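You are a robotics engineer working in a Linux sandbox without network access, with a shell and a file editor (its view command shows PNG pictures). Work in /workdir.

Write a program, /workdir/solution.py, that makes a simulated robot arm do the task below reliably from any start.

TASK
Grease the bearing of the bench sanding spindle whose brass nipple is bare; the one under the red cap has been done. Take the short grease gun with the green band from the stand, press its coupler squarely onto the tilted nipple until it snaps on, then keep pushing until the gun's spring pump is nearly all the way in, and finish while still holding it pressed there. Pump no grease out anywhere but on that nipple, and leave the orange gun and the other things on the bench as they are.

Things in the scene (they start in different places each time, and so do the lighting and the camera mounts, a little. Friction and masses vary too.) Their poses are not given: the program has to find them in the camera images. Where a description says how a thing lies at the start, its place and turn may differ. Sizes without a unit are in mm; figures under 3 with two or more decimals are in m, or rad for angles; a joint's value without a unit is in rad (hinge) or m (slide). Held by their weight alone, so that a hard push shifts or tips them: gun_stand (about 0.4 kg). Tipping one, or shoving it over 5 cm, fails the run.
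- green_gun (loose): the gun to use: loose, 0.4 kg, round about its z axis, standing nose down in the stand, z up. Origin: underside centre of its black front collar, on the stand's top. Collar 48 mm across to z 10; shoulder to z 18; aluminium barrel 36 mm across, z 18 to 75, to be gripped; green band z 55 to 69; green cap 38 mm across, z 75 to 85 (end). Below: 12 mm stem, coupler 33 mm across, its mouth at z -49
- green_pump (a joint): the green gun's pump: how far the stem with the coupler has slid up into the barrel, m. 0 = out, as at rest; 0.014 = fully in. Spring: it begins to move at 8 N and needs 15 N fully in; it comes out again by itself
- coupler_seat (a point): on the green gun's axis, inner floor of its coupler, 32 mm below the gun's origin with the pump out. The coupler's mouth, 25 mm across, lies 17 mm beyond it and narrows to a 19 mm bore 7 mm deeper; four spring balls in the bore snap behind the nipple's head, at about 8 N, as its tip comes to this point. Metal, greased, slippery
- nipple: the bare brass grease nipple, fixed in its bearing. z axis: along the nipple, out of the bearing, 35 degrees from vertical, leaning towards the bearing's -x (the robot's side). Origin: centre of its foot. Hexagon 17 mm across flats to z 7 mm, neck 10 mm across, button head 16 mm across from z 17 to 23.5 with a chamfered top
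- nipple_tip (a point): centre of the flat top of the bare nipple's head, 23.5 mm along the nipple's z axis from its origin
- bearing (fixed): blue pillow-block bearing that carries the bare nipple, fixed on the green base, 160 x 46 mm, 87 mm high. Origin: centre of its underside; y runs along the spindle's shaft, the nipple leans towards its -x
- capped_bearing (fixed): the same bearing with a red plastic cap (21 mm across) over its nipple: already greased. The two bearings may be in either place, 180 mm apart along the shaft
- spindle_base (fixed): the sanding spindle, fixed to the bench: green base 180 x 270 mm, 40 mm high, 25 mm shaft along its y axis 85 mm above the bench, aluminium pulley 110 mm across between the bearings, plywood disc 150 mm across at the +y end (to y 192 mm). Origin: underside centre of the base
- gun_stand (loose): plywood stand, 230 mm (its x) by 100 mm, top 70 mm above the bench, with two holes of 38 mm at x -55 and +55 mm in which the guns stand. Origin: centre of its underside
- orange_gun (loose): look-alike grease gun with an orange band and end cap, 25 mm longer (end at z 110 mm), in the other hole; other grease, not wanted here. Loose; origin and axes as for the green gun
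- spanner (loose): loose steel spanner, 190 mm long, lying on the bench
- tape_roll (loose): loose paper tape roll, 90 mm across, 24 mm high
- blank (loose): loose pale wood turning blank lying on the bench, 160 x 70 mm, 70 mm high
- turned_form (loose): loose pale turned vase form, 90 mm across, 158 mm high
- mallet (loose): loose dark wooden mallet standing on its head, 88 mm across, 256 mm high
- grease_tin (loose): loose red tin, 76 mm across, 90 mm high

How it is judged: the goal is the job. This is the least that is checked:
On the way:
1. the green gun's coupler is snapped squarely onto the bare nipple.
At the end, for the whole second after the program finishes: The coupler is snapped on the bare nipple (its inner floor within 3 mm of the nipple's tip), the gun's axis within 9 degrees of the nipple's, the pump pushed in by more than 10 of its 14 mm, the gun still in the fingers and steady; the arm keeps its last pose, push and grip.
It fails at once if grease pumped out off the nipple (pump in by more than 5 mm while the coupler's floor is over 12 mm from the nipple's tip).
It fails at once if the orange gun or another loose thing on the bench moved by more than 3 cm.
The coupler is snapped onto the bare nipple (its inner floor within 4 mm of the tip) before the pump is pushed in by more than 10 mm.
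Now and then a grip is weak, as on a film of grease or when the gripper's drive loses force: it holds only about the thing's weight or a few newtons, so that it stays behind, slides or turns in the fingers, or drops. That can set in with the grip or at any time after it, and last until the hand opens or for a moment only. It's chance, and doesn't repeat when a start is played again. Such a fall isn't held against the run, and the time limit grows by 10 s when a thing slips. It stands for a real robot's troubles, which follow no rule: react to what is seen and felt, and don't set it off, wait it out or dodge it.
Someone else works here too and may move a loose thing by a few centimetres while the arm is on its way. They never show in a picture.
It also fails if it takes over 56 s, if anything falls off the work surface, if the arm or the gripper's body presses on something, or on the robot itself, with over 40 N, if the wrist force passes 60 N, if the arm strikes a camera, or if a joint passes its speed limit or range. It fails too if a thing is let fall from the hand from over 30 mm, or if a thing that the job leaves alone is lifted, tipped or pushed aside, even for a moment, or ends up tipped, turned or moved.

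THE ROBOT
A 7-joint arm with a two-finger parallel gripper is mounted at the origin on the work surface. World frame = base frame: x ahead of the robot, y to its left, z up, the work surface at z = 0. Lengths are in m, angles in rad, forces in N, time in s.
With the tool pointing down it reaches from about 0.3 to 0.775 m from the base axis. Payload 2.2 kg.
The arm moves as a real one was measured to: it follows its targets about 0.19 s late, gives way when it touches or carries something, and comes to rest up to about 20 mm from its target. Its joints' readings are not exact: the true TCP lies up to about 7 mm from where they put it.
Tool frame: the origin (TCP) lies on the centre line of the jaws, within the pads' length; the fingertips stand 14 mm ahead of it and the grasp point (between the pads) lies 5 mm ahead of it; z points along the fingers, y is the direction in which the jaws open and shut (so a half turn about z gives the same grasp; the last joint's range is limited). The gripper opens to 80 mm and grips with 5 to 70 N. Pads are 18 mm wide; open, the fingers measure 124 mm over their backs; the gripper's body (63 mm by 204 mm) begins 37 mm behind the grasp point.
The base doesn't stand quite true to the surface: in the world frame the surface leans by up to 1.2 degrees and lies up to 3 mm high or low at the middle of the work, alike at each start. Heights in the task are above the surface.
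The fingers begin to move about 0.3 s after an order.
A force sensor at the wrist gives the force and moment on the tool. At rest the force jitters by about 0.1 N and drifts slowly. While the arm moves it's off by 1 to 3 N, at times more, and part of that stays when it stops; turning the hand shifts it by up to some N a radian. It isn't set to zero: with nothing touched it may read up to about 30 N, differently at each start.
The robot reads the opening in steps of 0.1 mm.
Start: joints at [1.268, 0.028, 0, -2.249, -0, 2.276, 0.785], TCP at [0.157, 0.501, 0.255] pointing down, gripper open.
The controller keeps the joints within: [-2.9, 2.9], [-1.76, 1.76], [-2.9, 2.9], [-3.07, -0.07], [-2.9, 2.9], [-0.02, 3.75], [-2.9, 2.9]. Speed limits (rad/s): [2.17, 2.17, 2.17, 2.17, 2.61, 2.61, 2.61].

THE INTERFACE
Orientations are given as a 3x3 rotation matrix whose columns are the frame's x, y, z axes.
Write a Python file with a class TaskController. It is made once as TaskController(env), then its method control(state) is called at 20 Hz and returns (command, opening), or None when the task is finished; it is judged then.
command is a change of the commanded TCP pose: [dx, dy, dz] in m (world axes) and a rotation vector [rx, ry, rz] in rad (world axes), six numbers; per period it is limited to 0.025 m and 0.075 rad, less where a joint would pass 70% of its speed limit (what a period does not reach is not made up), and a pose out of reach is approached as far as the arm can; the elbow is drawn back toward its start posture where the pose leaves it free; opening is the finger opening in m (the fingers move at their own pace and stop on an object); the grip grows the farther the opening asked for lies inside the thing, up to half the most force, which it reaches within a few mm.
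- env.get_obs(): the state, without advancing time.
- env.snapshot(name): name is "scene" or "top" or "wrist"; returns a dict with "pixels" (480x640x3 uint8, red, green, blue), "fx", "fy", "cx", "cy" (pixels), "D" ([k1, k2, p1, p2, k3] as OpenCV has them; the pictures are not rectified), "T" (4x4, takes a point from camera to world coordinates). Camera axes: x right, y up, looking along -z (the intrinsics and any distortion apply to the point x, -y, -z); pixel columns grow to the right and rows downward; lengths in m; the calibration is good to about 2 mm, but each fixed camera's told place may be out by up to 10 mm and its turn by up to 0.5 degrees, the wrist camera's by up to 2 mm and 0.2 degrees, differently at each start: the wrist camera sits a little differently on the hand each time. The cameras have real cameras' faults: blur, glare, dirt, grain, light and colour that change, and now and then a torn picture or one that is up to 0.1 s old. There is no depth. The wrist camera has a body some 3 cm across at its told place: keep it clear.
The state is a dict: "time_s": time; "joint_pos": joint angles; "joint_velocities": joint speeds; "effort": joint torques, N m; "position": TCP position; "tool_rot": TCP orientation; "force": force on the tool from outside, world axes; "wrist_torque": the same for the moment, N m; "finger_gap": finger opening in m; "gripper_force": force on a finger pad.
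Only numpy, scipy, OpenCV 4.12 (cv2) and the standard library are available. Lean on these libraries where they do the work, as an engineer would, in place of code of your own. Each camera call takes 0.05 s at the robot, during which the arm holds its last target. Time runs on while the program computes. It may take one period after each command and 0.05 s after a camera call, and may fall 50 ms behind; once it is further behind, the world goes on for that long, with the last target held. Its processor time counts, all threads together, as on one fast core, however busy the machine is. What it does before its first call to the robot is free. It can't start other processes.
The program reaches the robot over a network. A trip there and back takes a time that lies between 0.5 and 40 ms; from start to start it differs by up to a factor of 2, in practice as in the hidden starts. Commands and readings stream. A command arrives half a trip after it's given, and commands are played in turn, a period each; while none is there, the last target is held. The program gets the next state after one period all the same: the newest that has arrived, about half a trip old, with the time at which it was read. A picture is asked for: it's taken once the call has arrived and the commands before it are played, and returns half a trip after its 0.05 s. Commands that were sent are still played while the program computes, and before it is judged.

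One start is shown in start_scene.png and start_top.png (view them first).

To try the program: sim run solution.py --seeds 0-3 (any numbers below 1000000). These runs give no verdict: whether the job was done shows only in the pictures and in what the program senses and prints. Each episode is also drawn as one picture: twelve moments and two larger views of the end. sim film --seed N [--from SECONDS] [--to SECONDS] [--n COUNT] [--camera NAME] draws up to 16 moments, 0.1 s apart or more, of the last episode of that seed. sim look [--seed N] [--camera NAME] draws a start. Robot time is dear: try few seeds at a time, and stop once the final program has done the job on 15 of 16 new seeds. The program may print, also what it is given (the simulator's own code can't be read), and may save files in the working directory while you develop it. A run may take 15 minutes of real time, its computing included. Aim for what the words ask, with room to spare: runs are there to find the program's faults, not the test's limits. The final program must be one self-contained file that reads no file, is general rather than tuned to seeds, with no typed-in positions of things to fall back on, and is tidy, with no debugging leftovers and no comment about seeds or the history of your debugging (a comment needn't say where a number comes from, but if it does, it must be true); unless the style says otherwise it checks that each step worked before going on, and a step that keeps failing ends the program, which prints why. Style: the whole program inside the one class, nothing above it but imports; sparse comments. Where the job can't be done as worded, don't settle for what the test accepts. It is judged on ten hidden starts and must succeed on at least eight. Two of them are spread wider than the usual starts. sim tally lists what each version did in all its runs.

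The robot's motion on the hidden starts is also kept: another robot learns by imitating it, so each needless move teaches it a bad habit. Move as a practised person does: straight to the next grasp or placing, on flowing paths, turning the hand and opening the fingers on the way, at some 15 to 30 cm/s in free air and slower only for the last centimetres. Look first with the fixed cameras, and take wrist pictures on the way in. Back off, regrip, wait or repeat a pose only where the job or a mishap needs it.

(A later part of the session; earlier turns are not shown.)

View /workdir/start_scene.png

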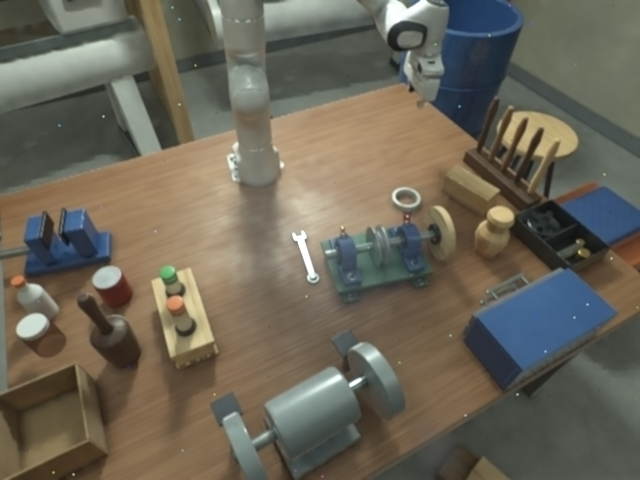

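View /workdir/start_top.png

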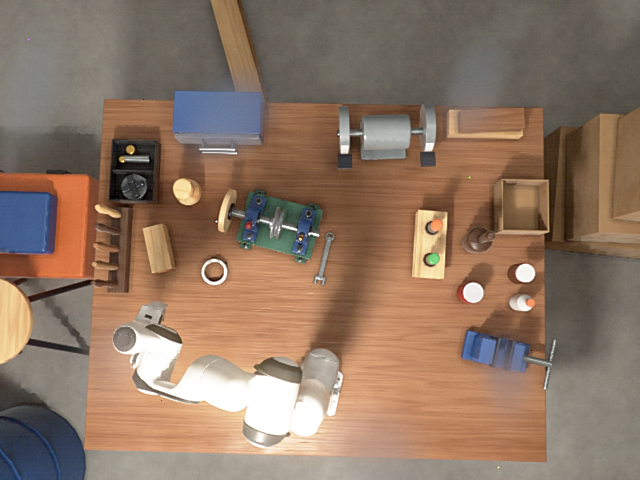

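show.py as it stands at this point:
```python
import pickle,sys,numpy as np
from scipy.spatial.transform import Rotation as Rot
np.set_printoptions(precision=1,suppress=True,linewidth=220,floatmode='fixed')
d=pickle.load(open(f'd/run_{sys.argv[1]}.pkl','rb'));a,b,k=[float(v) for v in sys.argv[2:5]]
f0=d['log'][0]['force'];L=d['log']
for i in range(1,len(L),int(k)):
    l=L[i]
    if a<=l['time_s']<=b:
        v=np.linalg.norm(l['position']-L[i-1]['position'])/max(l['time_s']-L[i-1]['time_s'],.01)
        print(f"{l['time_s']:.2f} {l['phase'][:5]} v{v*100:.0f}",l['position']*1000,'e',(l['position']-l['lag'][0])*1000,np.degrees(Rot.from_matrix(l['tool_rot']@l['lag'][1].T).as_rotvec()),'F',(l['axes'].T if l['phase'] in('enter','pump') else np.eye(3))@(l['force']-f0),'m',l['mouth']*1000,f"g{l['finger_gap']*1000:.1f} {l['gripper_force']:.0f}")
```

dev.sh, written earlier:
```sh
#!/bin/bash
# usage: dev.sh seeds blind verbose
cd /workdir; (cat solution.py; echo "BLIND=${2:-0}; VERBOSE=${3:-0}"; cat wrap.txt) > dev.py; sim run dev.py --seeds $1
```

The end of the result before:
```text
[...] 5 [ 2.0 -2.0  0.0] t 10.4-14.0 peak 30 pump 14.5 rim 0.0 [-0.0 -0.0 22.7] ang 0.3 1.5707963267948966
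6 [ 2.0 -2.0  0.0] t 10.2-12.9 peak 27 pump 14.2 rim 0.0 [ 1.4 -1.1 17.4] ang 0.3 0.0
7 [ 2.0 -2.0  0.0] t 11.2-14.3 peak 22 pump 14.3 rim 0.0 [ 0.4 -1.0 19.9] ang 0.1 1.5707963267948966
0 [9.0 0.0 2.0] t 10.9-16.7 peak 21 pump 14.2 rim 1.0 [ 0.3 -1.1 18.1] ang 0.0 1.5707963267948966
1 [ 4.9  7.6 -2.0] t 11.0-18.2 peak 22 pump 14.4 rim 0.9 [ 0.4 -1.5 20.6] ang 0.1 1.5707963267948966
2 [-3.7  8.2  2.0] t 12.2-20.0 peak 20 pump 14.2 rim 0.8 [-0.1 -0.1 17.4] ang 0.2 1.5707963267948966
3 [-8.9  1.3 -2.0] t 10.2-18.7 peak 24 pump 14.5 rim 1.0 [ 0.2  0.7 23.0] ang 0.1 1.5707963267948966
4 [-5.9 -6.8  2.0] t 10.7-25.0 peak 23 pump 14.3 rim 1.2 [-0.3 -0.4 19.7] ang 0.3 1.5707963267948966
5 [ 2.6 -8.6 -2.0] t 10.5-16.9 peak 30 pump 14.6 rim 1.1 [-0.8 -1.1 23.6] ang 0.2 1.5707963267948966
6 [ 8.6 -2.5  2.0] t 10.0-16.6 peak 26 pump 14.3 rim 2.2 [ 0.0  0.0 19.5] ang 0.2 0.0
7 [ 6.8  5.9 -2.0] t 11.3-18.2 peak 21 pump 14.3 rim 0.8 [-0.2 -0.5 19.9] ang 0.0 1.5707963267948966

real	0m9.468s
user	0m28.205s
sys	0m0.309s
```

```bash
cd /workdir; python3 show.py e58f3 5.5 7.6 2; ./dev.sh 3,10,11,12 0 0
```

```text
5.57 reach v3 [ 412.2 -317.5  123.8] e [-0.7 -0.6 -1.3] [-0.1  0.2  0.0] F [-0.7  1.6  0.1] m [-219.0 -349.1   61.2] g72.0 0
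5.67 grip v3 [ 412.4 -317.3  121.1] e [-0.5 -0.4 -1.0] [-0.1  0.1  0.0] F [-4.1  2.5 10.8] m [-220.3 -348.9   58.9] g72.0 0
5.77 grip v1 [ 413.4 -318.1  121.1] e [ 0.4 -1.2  1.5] [-0.1 -0.2 -0.1] F [-1.8  2.0  4.6] m [-219.4 -349.9   58.3] g72.0 0
5.87 grip v1 [ 414.0 -318.4  121.2] e [ 1.0 -1.5  2.5] [ 0.0 -0.3 -0.1] F [-1.9  1.9  5.1] m [-218.9 -350.3   58.0] g72.0 0
5.97 grip v0 [ 414.2 -318.5  121.2] e [ 1.2 -1.6  2.2] [-0.0 -0.3  0.1] F [-2.0  1.5  5.5] m [-218.7 -350.5   57.9] g72.0 0
6.07 grip v0 [ 414.2 -318.5  121.2] e [ 1.3 -1.7  1.5] [-0.2 -0.1  0.3] F [-2.2  0.7  4.6] m [-219.0 -350.7   58.0] g66.6 0
6.17 grip v0 [ 414.1 -318.6  121.2] e [ 1.2 -1.7  0.6] [-0.4  0.1  0.3] F [-1.4  0.5  4.0] m [-219.2 -350.8   58.1] g57.1 0
6.27 grip v0 [ 414.1 -318.6  121.2] e [ 1.1 -1.7 -0.4] [-0.4  0.1  0.2] F [-1.4  0.4  3.3] m [-219.2 -350.8   58.2] g47.2 0
6.37 grip v0 [ 414.1 -318.4  121.2] e [ 1.1 -1.6 -1.3] [-0.2  0.1  0.2] F [-5.8  6.9  9.4] m [-219.1 -350.5   58.2] g37.2 5
6.47 carry v0 [ 413.9 -317.7  121.2] e [ 1.0 -0.9 -2.3] [-0.1  0.2  0.3] F [-1.8  1.4  2.5] m [-246.6 -349.7   19.6] g35.4 35
6.57 carry v0 [ 413.9 -317.7  121.3] e [ 1.0 -0.9 -3.5] [-0.1  0.2  0.2] F [-0.3  0.4 -0.7] m [-246.6 -349.7   19.7] g35.4 35
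6.67 carry v0 [ 414.0 -317.6  121.4] e [ 1.1 -0.7 -6.4] [-0.3  0.4  0.1] F [-0.1  0.5 -4.3] m [-246.7 -349.9   19.9] g35.4 35
6.77 carry v2 [ 413.9 -316.4  122.6] e [  1.0   0.4 -11.5] [-0.3  0.7 -0.1] F [-0.7  1.4 -5.8] m [-246.4 -348.7   21.1] g35.4 35
6.87 carry v6 [ 414.3 -315.2  127.4] e [  1.4   1.6 -14.6] [-0.2  0.8 -0.1] F [-0.7  1.1 -5.8] m [-243.3 -347.3   24.8] g35.4 35
6.97 carry v9 [ 414.8 -314.9  135.9] e [  1.9   2.0 -14.7] [-0.1  0.6 -0.0] F [-0.8  1.3 -5.1] m [-237.9 -346.8   30.9] g35.4 35
7.13 carry v10 [ 414.8 -315.9  153.1] e [  1.8   0.9 -12.0] [ 0.0  0.1 -0.0] F [-0.4  0.5 -4.1] m [-227.6 -347.5   44.2] g35.4 35
7.29 carry v9 [ 413.8 -316.9  166.6] e [  0.9   0.0 -13.8] [ 0.1  0.1 -0.0] F [-0.3  1.1 -5.8] m [-220.8 -347.9   55.7] g35.4 35
7.39 carry v10 [ 413.9 -316.9  176.1] e [  1.0   0.0 -19.3] [0.2 0.3 0.0] F [-2.0  1.0 -7.5] m [-215.6 -347.6   63.6] g35.4 35
7.49 carry v17 [ 415.6 -317.0  191.5] e [  2.8  -0.1 -19.0] [ 0.3  0.7 -0.1] F [-1.0  1.8 -4.4] m [-205.8 -347.7   75.5] g35.4 35
7.59 carry v21 [ 417.9 -317.4  211.8] e [  5.7  -0.8 -17.9] [ 0.3  0.6 -0.2] F [ 0.3  1.0 -4.9] m [-191.9 -348.9   90.5] g35.4 35
seed 3: ran (16.55 s, 0.32 s of it while the program computed)
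  peaks (forces smoothed over 0.04 s; joint_speed as a share of its limit): {'wrist_N': 37.55, 'joint_speed': 0.38}
  printed:
    0b98b wrist mean 38 mouth [ -0.8  -2.9 -38.4] grip [-0.7 48.9 -0.8] spin 1.6 q4min -3.000 cpu max 0.12
seed 10: ran (16.76 s, 0.33 s of it while the program computed)
  peaks (forces smoothed over 0.04 s; joint_speed as a share of its limit): {'wrist_N': 31.47, 'joint_speed': 0.45}
  printed:
    59fc7 wrist mean 125 mouth [ -2.3  -1.6 -38.1] grip [ 0.8 48.1 -0.6] spin 1.6 q4min -2.960 cpu max 0.12
seed 11: ran (16.94 s, 0.44 s of it while the program computed)
  peaks (forces smoothed over 0.04 s; joint_speed as a share of its limit): {'wrist_N': 22.41, 'joint_speed': 0.36}
  printed:
    94b61 wrist mean 125 mouth [  1.2  -1.3 -38.1] grip [ 2.  48.  -0.4] spin 1.6 q4min -2.742 cpu max 0.16
seed 12: ran (20.43 s, 0.41 s of it while the program computed)
  peaks (forces smoothed over 0.04 s; joint_speed as a share of its limit): {'wrist_N': 32.85, 'joint_speed': 0.43}
  printed:
    e83c9 wrist mean 1 mouth [ -3.9   4.8 -35.6] grip [-2.5 47.7  7.2] spin 1.6 q4min -3.011 cpu max 0.05
seed 3 drawn, picture: /workdir/pics/film_42_3.png
seed 10 drawn, picture: /workdir/pics/film_42_10.png
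seed 11 drawn, picture: /workdir/pics/film_42_11.png
seed 12 drawn, picture: /workdir/pics/film_42_12.png
4 run
```

```bash
cd /workdir; python3 show.py 0b98b 12 20 2;  python3 show.py e83c9 10.8 20 3; python3 -c "
import pickle;print(' | '.join(pickle.load(open('d/run_e83c9.pkl','rb'))['out']))"
```

View /workdir/pics/film_42_12.png

```text
12.00 enter v1 [405.0 239.3 227.6] e [-1.4 -0.9  1.4] [-0.1 -0.1 -0.0] F [-3.0  0.2 -3.9] m [-0.2 -0.9 -6.6] g35.4 35
12.10 enter v1 [405.8 239.5 226.6] e [-1.2 -0.7  1.4] [-0.1 -0.1  0.0] F [-3.1 -0.1 -3.4] m [-0.1 -0.8 -7.9] g35.4 35
12.20 pump v2 [406.9 239.9 225.1] e [-1.2 -0.4  1.5] [-0.1 -0.1  0.0] F [-3.2 -0.0 -3.5] m [ 0.1 -0.4 -9.7] g35.4 35
12.30 pump v2 [408.3 240.1 223.3] e [-1.0 -0.3  1.4] [-0.1 -0.1  0.0] F [-3.1  0.3 -3.4] m [  0.2  -0.3 -11.9] g35.4 35
12.40 pump v2 [409.4 239.4 221.5] e [-1.2 -1.0  1.4] [-0.2  0.0 -0.0] F [-2.7 -0.3 -2.7] m [ -0.2  -1.2 -14.1] g35.4 35
12.50 pump v2 [410.4 238.3 219.6] e [-1.6 -2.2  1.5] [-0.2  0.2 -0.2] F [-3.4 -0.9 -1.0] m [ -0.8  -2.7 -16.1] g35.4 35
12.66 pump v2 [411.8 238.5 217.4] e [-2.3 -2.1  2.4] [-0.1  0.1 -0.0] F [-3.2 -0.3 -1.7] m [ -0.7  -2.1 -18.7] g35.4 35
12.76 pump v2 [412.5 238.2 215.9] e [-2.6 -2.4  2.4] [-0.1  0.1 -0.0] F [-3.0  0.0 -3.9] m [ -1.0  -2.5 -20.4] g35.4 35
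12.86 pump v3 [413.3 237.3 213.8] e [-2.9 -3.5  1.8] [-0.2  0.2 -0.1] F [-2.9  0.5 -5.5] m [ -1.9  -3.8 -22.5] g35.4 35
12.96 pump v2 [414.4 237.3 212.2] e [-3.0 -3.5  2.1] [-0.2  0.2 -0.1] F [-3.3 -0.6  4.8] m [ -1.8  -3.7 -24.4] g35.4 35
13.06 pump v2 [415.4 238.3 211.2] e [-3.3 -2.6  3.0] [0.0 0.1 0.1] F [-3.6 -1.9  6.1] m [ -1.3  -2.3 -25.9] g35.4 35
13.16 pump v2 [416.5 238.1 209.5] e [-3.5 -2.8  3.2] [0.1 0.1 0.2] F [-3.6 -1.4  6.9] m [ -1.4  -2.3 -27.9] g35.4 35
13.32 pump v2 [418.2 238.3 207.2] e [-4.1 -2.7  4.1] [0.2 0.2 0.0] F [-3.6 -1.7  8.6] m [ -1.5  -2.3 -30.7] g35.4 35
13.42 pump v1 [419.0 238.4 206.1] e [-4.3 -2.6  4.5] [ 0.2  0.3 -0.1] F [-3.2 -1.5  9.2] m [ -1.5  -2.3 -32.1] g35.4 35
13.52 pump v2 [419.9 238.4 204.8] e [-4.4 -2.6  4.7] [ 0.3  0.4 -0.3] F [-3.0 -1.3  9.6] m [ -1.6  -2.4 -33.6] g35.4 35
13.62 pump v2 [420.8 238.4 203.5] e [-4.6 -2.5  5.0] [ 0.4  0.4 -0.4] F [-3.1 -1.3 10.2] m [ -1.7  -2.4 -35.2] g35.4 35
13.72 pump v1 [421.6 238.4 202.2] e [-4.8 -2.5  5.2] [ 0.5  0.4 -0.4] F [-3.0 -1.0 11.3] m [ -1.7  -2.3 -36.7] g35.4 35
13.82 pump v1 [422.3 238.4 201.1] e [-5.1 -2.4  5.4] [ 0.5  0.4 -0.5] F [-2.5 -1.1 12.0] m [ -1.8  -2.3 -38.0] g35.4 35
13.92 pump v1 [422.7 238.8 200.8] e [-5.5 -2.1  6.2] [ 0.6  0.2 -0.5] F [-6.5 -5.1 32.8] m [ -1.4  -1.9 -38.6] g35.4 35
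14.02 pump v0 [422.7 239.2 200.7] e [-6.1 -1.7  7.1] [ 0.4  0.1 -0.4] F [-6.9 -5.7 37.4] m [ -1.1  -1.7 -38.6] g35.4 35
14.12 pump v0 [422.7 239.3 200.7] e [-6.4 -1.4  7.5] [ 0.2 -0.0 -0.2] F [-7.0 -3.5 35.8] m [ -0.9  -1.9 -38.6] g35.4 35
14.22 pump v0 [422.6 239.2 200.7] e [-6.3 -0.8  7.5] [-0.0 -0.1  0.0] F [-5.3 -2.7 32.4] m [ -1.0  -1.9 -38.6] g35.4 35
14.32 pump v0 [422.5 239.1 200.7] e [-5.9 -0.2  7.6] [-0.1 -0.1  0.2] F [-3.5 -0.2 20.6] m [ -1.0  -2.0 -38.5] g35.4 35
14.42 pump v0 [422.5 238.8 200.8] e [-5.4  0.1  7.6] [-0.1 -0.1  0.1] F [-3.0  0.6 16.6] m [ -1.0  -2.3 -38.5] g35.4 35
14.52 pump v0 [422.5 238.7 200.8] e [-5.0  0.4  7.5] [-0.1 -0.0  0.0] F [-3.1  1.1 12.8] m [ -1.0  -2.5 -38.4] g35.4 35
14.68 pump v0 [422.5 238.7 200.9] e [-4.7  0.5  7.3] [-0.0 -0.0 -0.1] F [-3.7  1.3 12.0] m [ -1.0  -2.5 -38.3] g35.4 35
14.78 pump v0 [422.6 238.6 200.9] e [-4.6  0.4  7.3] [-0.0 -0.0 -0.1] F [-4.3  1.4 12.0] m [ -0.9  -2.7 -38.4] g35.4 35
14.88 pump v0 [422.7 238.4 200.9] e [-4.5  0.2  7.3] [-0.0 -0.0 -0.1] F [-4.6  1.5 12.2] m [ -0.8  -2.9 -38.4] g35.4 35
14.98 pump v0 [422.7 238.3 200.9] e [-4.4  0.1  7.3] [-0.0 -0.0 -0.1] F [-4.7  1.1 13.9] m [ -0.8  -2.9 -38.4] g35.4 35
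15.08 job v0 [422.7 238.4 200.9] e [-4.4  0.1  7.2] [-0.0 -0.0 -0.1] F [-13.3   0.0  10.0] m [ -0.8  -2.9 -38.4] g35.4 35
10.81 carry v14 [321.7 180.7 292.4] e [-12.7  -4.0  12.3] [-0.4 -0.1  0.1] F [-0.2  0.9 -4.2] m [ -5.6 -25.4  79.6] g35.4 35
11.09 carry v9 [329.9 188.4 272.2] e [-13.9  -6.8   7.6] [-0.7 -0.7 -0.1] F [ 0.0 -0.1 -3.8] m [ -9.1 -21.3  57.6] g35.4 35
11.31 carry v8 [342.3 195.8 260.0] e [-7.2 -7.5  3.2] [-0.6  0.1 -0.3] F [-0.2  0.4 -4.7] m [ -7.2 -15.8  40.0] g35.4 35
11.53 carry v6 [350.3 205.8 252.5] e [-4.4 -3.3  2.5] [-0.1  0.5 -0.0] F [ 0.1  0.2 -3.9] m [-4.6 -5.7 28.5] g35.4 35
11.68 carry v5 [353.8 210.1 248.1] e [-4.1 -1.1  2.2] [ 0.2  0.5 -0.0] F [-0.0  0.4 -3.8] m [-3.6 -1.6 22.6] g35.4 35
11.82 enter v4 [357.0 212.0 243.4] e [-3.4 -0.3  0.7] [ 0.2  0.3 -0.1] F [-2.7 -0.0 -3.2] m [-3.2 -0.1 16.8] g35.4 35
11.97 enter v3 [359.7 212.3 239.9] e [-2.7 -0.7  0.1] [0.1 0.3 0.0] F [-2.2 -0.0 -3.3] m [-2.8 -0.2 12.4] g35.4 35
12.19 enter v2 [363.0 212.4 236.3] e [-2.2 -1.1  0.3] [0.1 0.3 0.1] F [-2.6 -0.1 -3.3] m [-2.2 -0.9  7.4] g35.4 35
12.34 enter v2 [364.6 212.9 234.7] e [-1.9 -0.9  0.5] [0.1 0.2 0.1] F [-2.4 -0.1 -3.4] m [-1.8 -0.7  5.0] g35.4 35
12.49 enter v2 [366.2 213.5 232.4] e [-1.9 -0.6  0.6] [0.0 0.1 0.1] F [-2.1  0.2 -3.0] m [-1.4 -0.3  2.2] g35.4 35
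12.71 enter v1 [368.5 213.7 229.5] e [-1.5 -0.8  0.4] [0.0 0.1 0.0] F [-2.6  0.3 -3.2] m [-1.3 -0.5 -1.5] g35.4 35
12.86 enter v1 [369.6 214.6 229.6] e [-1.2 -0.0  1.8] [ 0.0 -0.1  0.2] F [-3.2  0.0  3.4] m [ 0.3  0.4 -2.1] g35.4 35
13.07 enter v0 [370.3 215.9 229.9] e [-0.5  1.3  1.9] [ 0.0 -0.3  0.3] F [-3.1  0.6  0.9] m [ 1.6  1.5 -2.6] g35.4 35
13.22 enter v1 [370.6 215.7 230.5] e [0.2 1.1 2.2] [ 0.0 -0.4  0.4] F [-2.5  0.6 -1.8] m [ 2.3  1.3 -2.4] g35.4 35
13.38 enter v0 [370.9 215.1 230.8] e [0.5 0.5 2.5] [-0.0 -0.4  0.4] F [-2.7  0.6 -1.0] m [ 2.6  0.7 -2.4] g35.4 35
13.59 enter v0 [370.8 215.4 230.6] e [-0.7  0.6  4.0] [-0.1 -0.3  0.5] F [-2.2  0.5 -0.1] m [ 2.4  1.0 -2.5] g35.4 35
13.74 enter v0 [370.6 215.7 230.3] e [-1.7  0.8  4.8] [-0.0 -0.3  0.4] F [-2.0  0.1  1.8] m [ 2.0  1.3 -2.6] g35.4 35
13.89 enter v0 [370.4 215.8 230.0] e [-2.5  0.8  5.4] [ 0.0 -0.3  0.4] F [-1.7  0.5  3.8] m [ 1.7  1.4 -2.9] g35.4 35
14.11 enter v0 [370.7 215.4 230.0] e [-2.8  0.3  6.2] [ 0.0 -0.2  0.3] F [-2.1  0.7  5.7] m [ 1.8  1.0 -3.1] g35.4 35
14.26 enter v0 [370.9 215.0 229.9] e [-2.6 -0.1  6.2] [ 0.1 -0.2  0.3] F [-2.0  1.2  5.6] m [ 1.8  0.6 -3.4] g35.4 35
14.41 enter v0 [370.9 214.9 230.0] e [-2.3 -0.1  6.0] [ 0.2 -0.1  0.2] F [-1.8  1.0  5.6] m [ 1.8  0.6 -3.2] g35.4 35
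14.56 enter v0 [370.8 214.8 230.2] e [-2.5 -0.7  5.1] [ 0.2 -0.0  0.2] F [-1.2  1.1  3.0] m [ 1.7  0.6 -3.1] g35.4 35
14.71 enter v1 [370.4 215.1 229.8] e [-2.6 -1.9  3.9] [0.2 0.0 0.1] F [-1.5  0.7  2.7] m [ 1.1  0.8 -3.1] g35.4 35
14.86 enter v2 [368.9 215.3 227.9] e [-2.6 -2.4  2.0] [ 0.1  0.4 -0.0] F [-2.0  1.0 -1.7] m [-2.0  1.1 -3.9] g35.4 35
15.01 enter v1 [368.2 216.1 226.9] e [-1.5 -1.3  1.7] [ 0.1  0.6 -0.1] F [-2.2  0.5 -2.3] m [-3.3  2.0 -4.3] g35.4 35
15.16 enter v0 [367.9 216.5 226.6] e [-1.0  0.5  2.9] [ 0.1  0.6 -0.1] F [-2.2  0.6 -2.5] m [-3.6  2.4 -4.4] g35.4 35
15.31 enter v1 [367.0 216.2 225.7] e [-2.3  2.4  3.4] [ 0.0  0.7 -0.1] F [-1.9  1.2 -1.8] m [-5.0  2.2 -4.7] g35.4 35
15.46 enter v0 [366.9 216.1 225.4] e [-4.0  4.3  4.1] [-0.1  0.6  0.0] F [-2.0  2.1 -0.6] m [-5.3  2.1 -4.8] g35.4 35
15.61 enter v0 [367.3 215.9 225.2] e [-5.9  5.5  4.3] [-0.1  0.5  0.2] F [-2.2  3.3  1.0] m [-5.0  2.0 -5.2] g35.4 35
15.76 enter v1 [368.1 215.8 225.0] e [-7.6  6.0  3.7] [0.1 0.5 0.4] F [-2.5  4.0  2.2] m [-4.3  2.2 -5.9] g35.4 35
15.91 enter v1 [368.8 215.7 224.4] e [-9.0  5.5  2.2] [0.2 0.5 0.5] F [-2.1  5.0 -0.2] m [-4.1  2.3 -6.7] g35.4 35
16.12 enter v1 [368.0 216.9 222.7] e [-5.1  0.7  3.7] [0.4 0.7 0.2] F [-0.5  2.1 -1.1] m [-5.8  3.6 -7.7] g35.4 35
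16.27 enter v1 [368.3 217.4 222.0] e [-4.2 -0.4  4.4] [0.5 0.6 0.1] F [ 0.0  2.3 -0.3] m [-5.7  3.9 -8.5] g35.4 35
16.43 pump v1 [369.4 218.5 220.7] e [-4.0 -0.3  4.8] [ 0.4  0.4 -0.0] F [-0.4  2.4  0.0] m [ -5.1   4.6 -10.3] g35.4 35
16.57 pump v2 [371.3 219.5 218.5] e [-3.9  0.1  4.8] [ 0.4  0.1 -0.3] F [-1.2  3.9  0.3] m [ -4.1   5.0 -13.2] g35.4 35
16.79 pump v3 [374.7 220.2 213.8] e [-3.5 -0.4  3.9] [ 0.2  0.1 -0.5] F [-0.5  2.8 -4.3] m [ -4.0   4.8 -19.2] g35.4 35
16.94 pump v1 [376.5 220.3 211.7] e [-3.1 -0.8  3.9] [ 0.2  0.2 -0.3] F [-2.7  2.2  6.1] m [ -3.8   4.9 -22.0] g35.4 35
17.09 pump v2 [377.4 220.8 209.4] e [-4.0 -1.0  4.1] [ 0.2 -0.1 -0.2] F [-2.8  1.5  7.2] m [ -3.8   5.3 -24.4] g35.4 35
17.24 pump v2 [378.8 220.9 207.0] e [-4.5 -1.5  4.5] [ 0.0 -0.2 -0.2] F [-3.0  2.2  8.8] m [ -3.9   4.8 -27.2] g35.4 35
17.45 pump v2 [380.9 221.1 204.1] e [-5.2 -1.9  5.7] [-0.3 -0.2 -0.2] F [-3.4  2.0 10.6] m [ -3.9   4.3 -30.8] g35.4 35
17.60 pump v1 [382.0 221.0 202.4] e [-5.5 -2.4  6.1] [-0.3 -0.2 -0.2] F [-2.8  1.9 11.4] m [ -4.1   4.1 -32.7] g35.4 35
17.75 pump v1 [383.2 220.8 200.8] e [-5.6 -2.9  6.4] [-0.3 -0.1 -0.1] F [-3.1  1.8 12.7] m [ -4.2   3.9 -34.7] g35.4 35
17.90 pump v0 [383.8 221.3 200.3] e [-6.1 -2.8  7.6] [-0.1 -0.2 -0.1] F [-4.7  0.6 28.3] m [ -3.8   4.6 -35.5] g35.4 35
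18.11 pump v0 [383.6 221.5 200.1] e [-6.7 -2.8  8.4] [-0.1 -0.2  0.0] F [-3.5 -0.4 30.0] m [ -3.8   4.9 -35.7] g35.4 35
18.26 pump v0 [383.7 221.4 200.3] e [-6.3 -2.9  8.5] [-0.3 -0.2  0.2] F [-4.3  1.6 21.8] m [ -3.7   4.8 -35.6] g35.4 35
18.41 pump v0 [383.6 221.2 200.4] e [-5.9 -3.0  8.3] [-0.3 -0.2  0.3] F [-2.7  2.2 15.1] m [ -3.8   4.7 -35.5] g35.4 35
18.62 pump v0 [383.7 220.9 200.4] e [-5.3 -3.3  8.1] [-0.1 -0.1  0.1] F [-1.9  2.2 16.5] m [ -3.9   4.6 -35.6] g35.4 35
18.77 pump v0 [383.6 221.0 200.4] e [-5.3 -3.3  8.0] [-0.0 -0.1  0.0] F [-1.4  1.4 15.5] m [ -3.9   4.7 -35.6] g35.4 35
18.92 pump v0 [383.5 221.1 200.4] e [-5.2 -3.5  8.0] [ 0.0 -0.1  0.0] F [-0.9  0.9 14.3] m [ -3.9   4.8 -35.6] g35.4 35
0.0 tto 0.59 (-7.8,-7.5) 2 | 0.0 tsp 0.64 (8.3,1.8) 0 | 0.0 tsp 0.63 (0.5,2.7) 0 | 0.0 tst 0.88 (7.6,4.1) 0 | 0.0 ssp 0.52 (2.7,10.2) 2 | 0.0 ssp 0.31 (-4.3,2.0) 1 | 0.0 sst 0.68 (-0.6,8.1) 3 | 3.3 tto 0.79 (-4.1,1.6) 0 | 3.9 tto 0.84 (-4.6,0.5) 0 | 4.1 sst 0.69 (-0.2,0.7) 0 | 4.3 tto 0.82 (-5.0,0.3) 0 | 4.5 sst 0.69 (-0.1,0.4) 0 | 4.6 tto 0.80 (-3.8,0.3) 1 | 4.7 sst 0.69 (0.1,0.4) 0 | 4.8 tto 0.79 (-2.3,0.5) 1 | 5.0 sst 0.71 (-0.3,0.2) 0 | 7.3 she 0.00 | 7.3 she 0.00 | 7.3 she 0.79 (-6.3,3.1) 10 | 7.5 she 0.72 (-4.3,-0.8) 1 | 8.1 she 0.58 (-0.7,-0.7) 0 | 9.7 the 0.00 | 9.7 tto 0.80 (0.3,2.3) 2 | 10.0 she 0.64 (-17.0,8.4) 4 | 10.2 the 0.00 | 10.2 tto 0.73 (0.5,1.0) 0 | 10.3 she 0.58 (-9.8,4.6) 2 | 10.4 the 0.00 | 10.4 tto 0.69 (0.9,1.0) 1 | 10.6 she 0.61 (-8.8,4.0) 4 | 10.7 the 0.00 | 10.7 tto 0.67 (0.8,1.1) 1 | 10.8 she 0.60 (-8.4,1.3) 7 | 11.0 the 0.00 | 11.0 tto 0.63 (0.8,2.1) 1 | 11.1 she 0.58 (-2.1,1.4) 1 | 11.4 the 0.00 | 11.4 tto 0.65 (0.6,0.1) 0 | 12.0 she 0.63 (-0.4,2.4) 1 | 12.5 the 0.00 | 12.5 tto 0.66 (0.0,-0.0) 0 | 13.0 she 0.62 (1.7,1.4) 1 | 13.4 the 0.00 | 13.4 tto 0.65 (0.2,-0.0) 0 | 13.9 she 0.62 (1.4,1.0) 1 | 16.0 the 0.00 | 16.0 tto 0.63 (0.1,-0.3) 0 | 16.6 she 0.66 (2.0,0.5) 1 | 17.3 she 0.60 (1.5,-0.1) 0 | 17.9 she 0.60 (1.9,0.3) 1 | 18.5 she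 0.58 (1.7,0.4) 1
```

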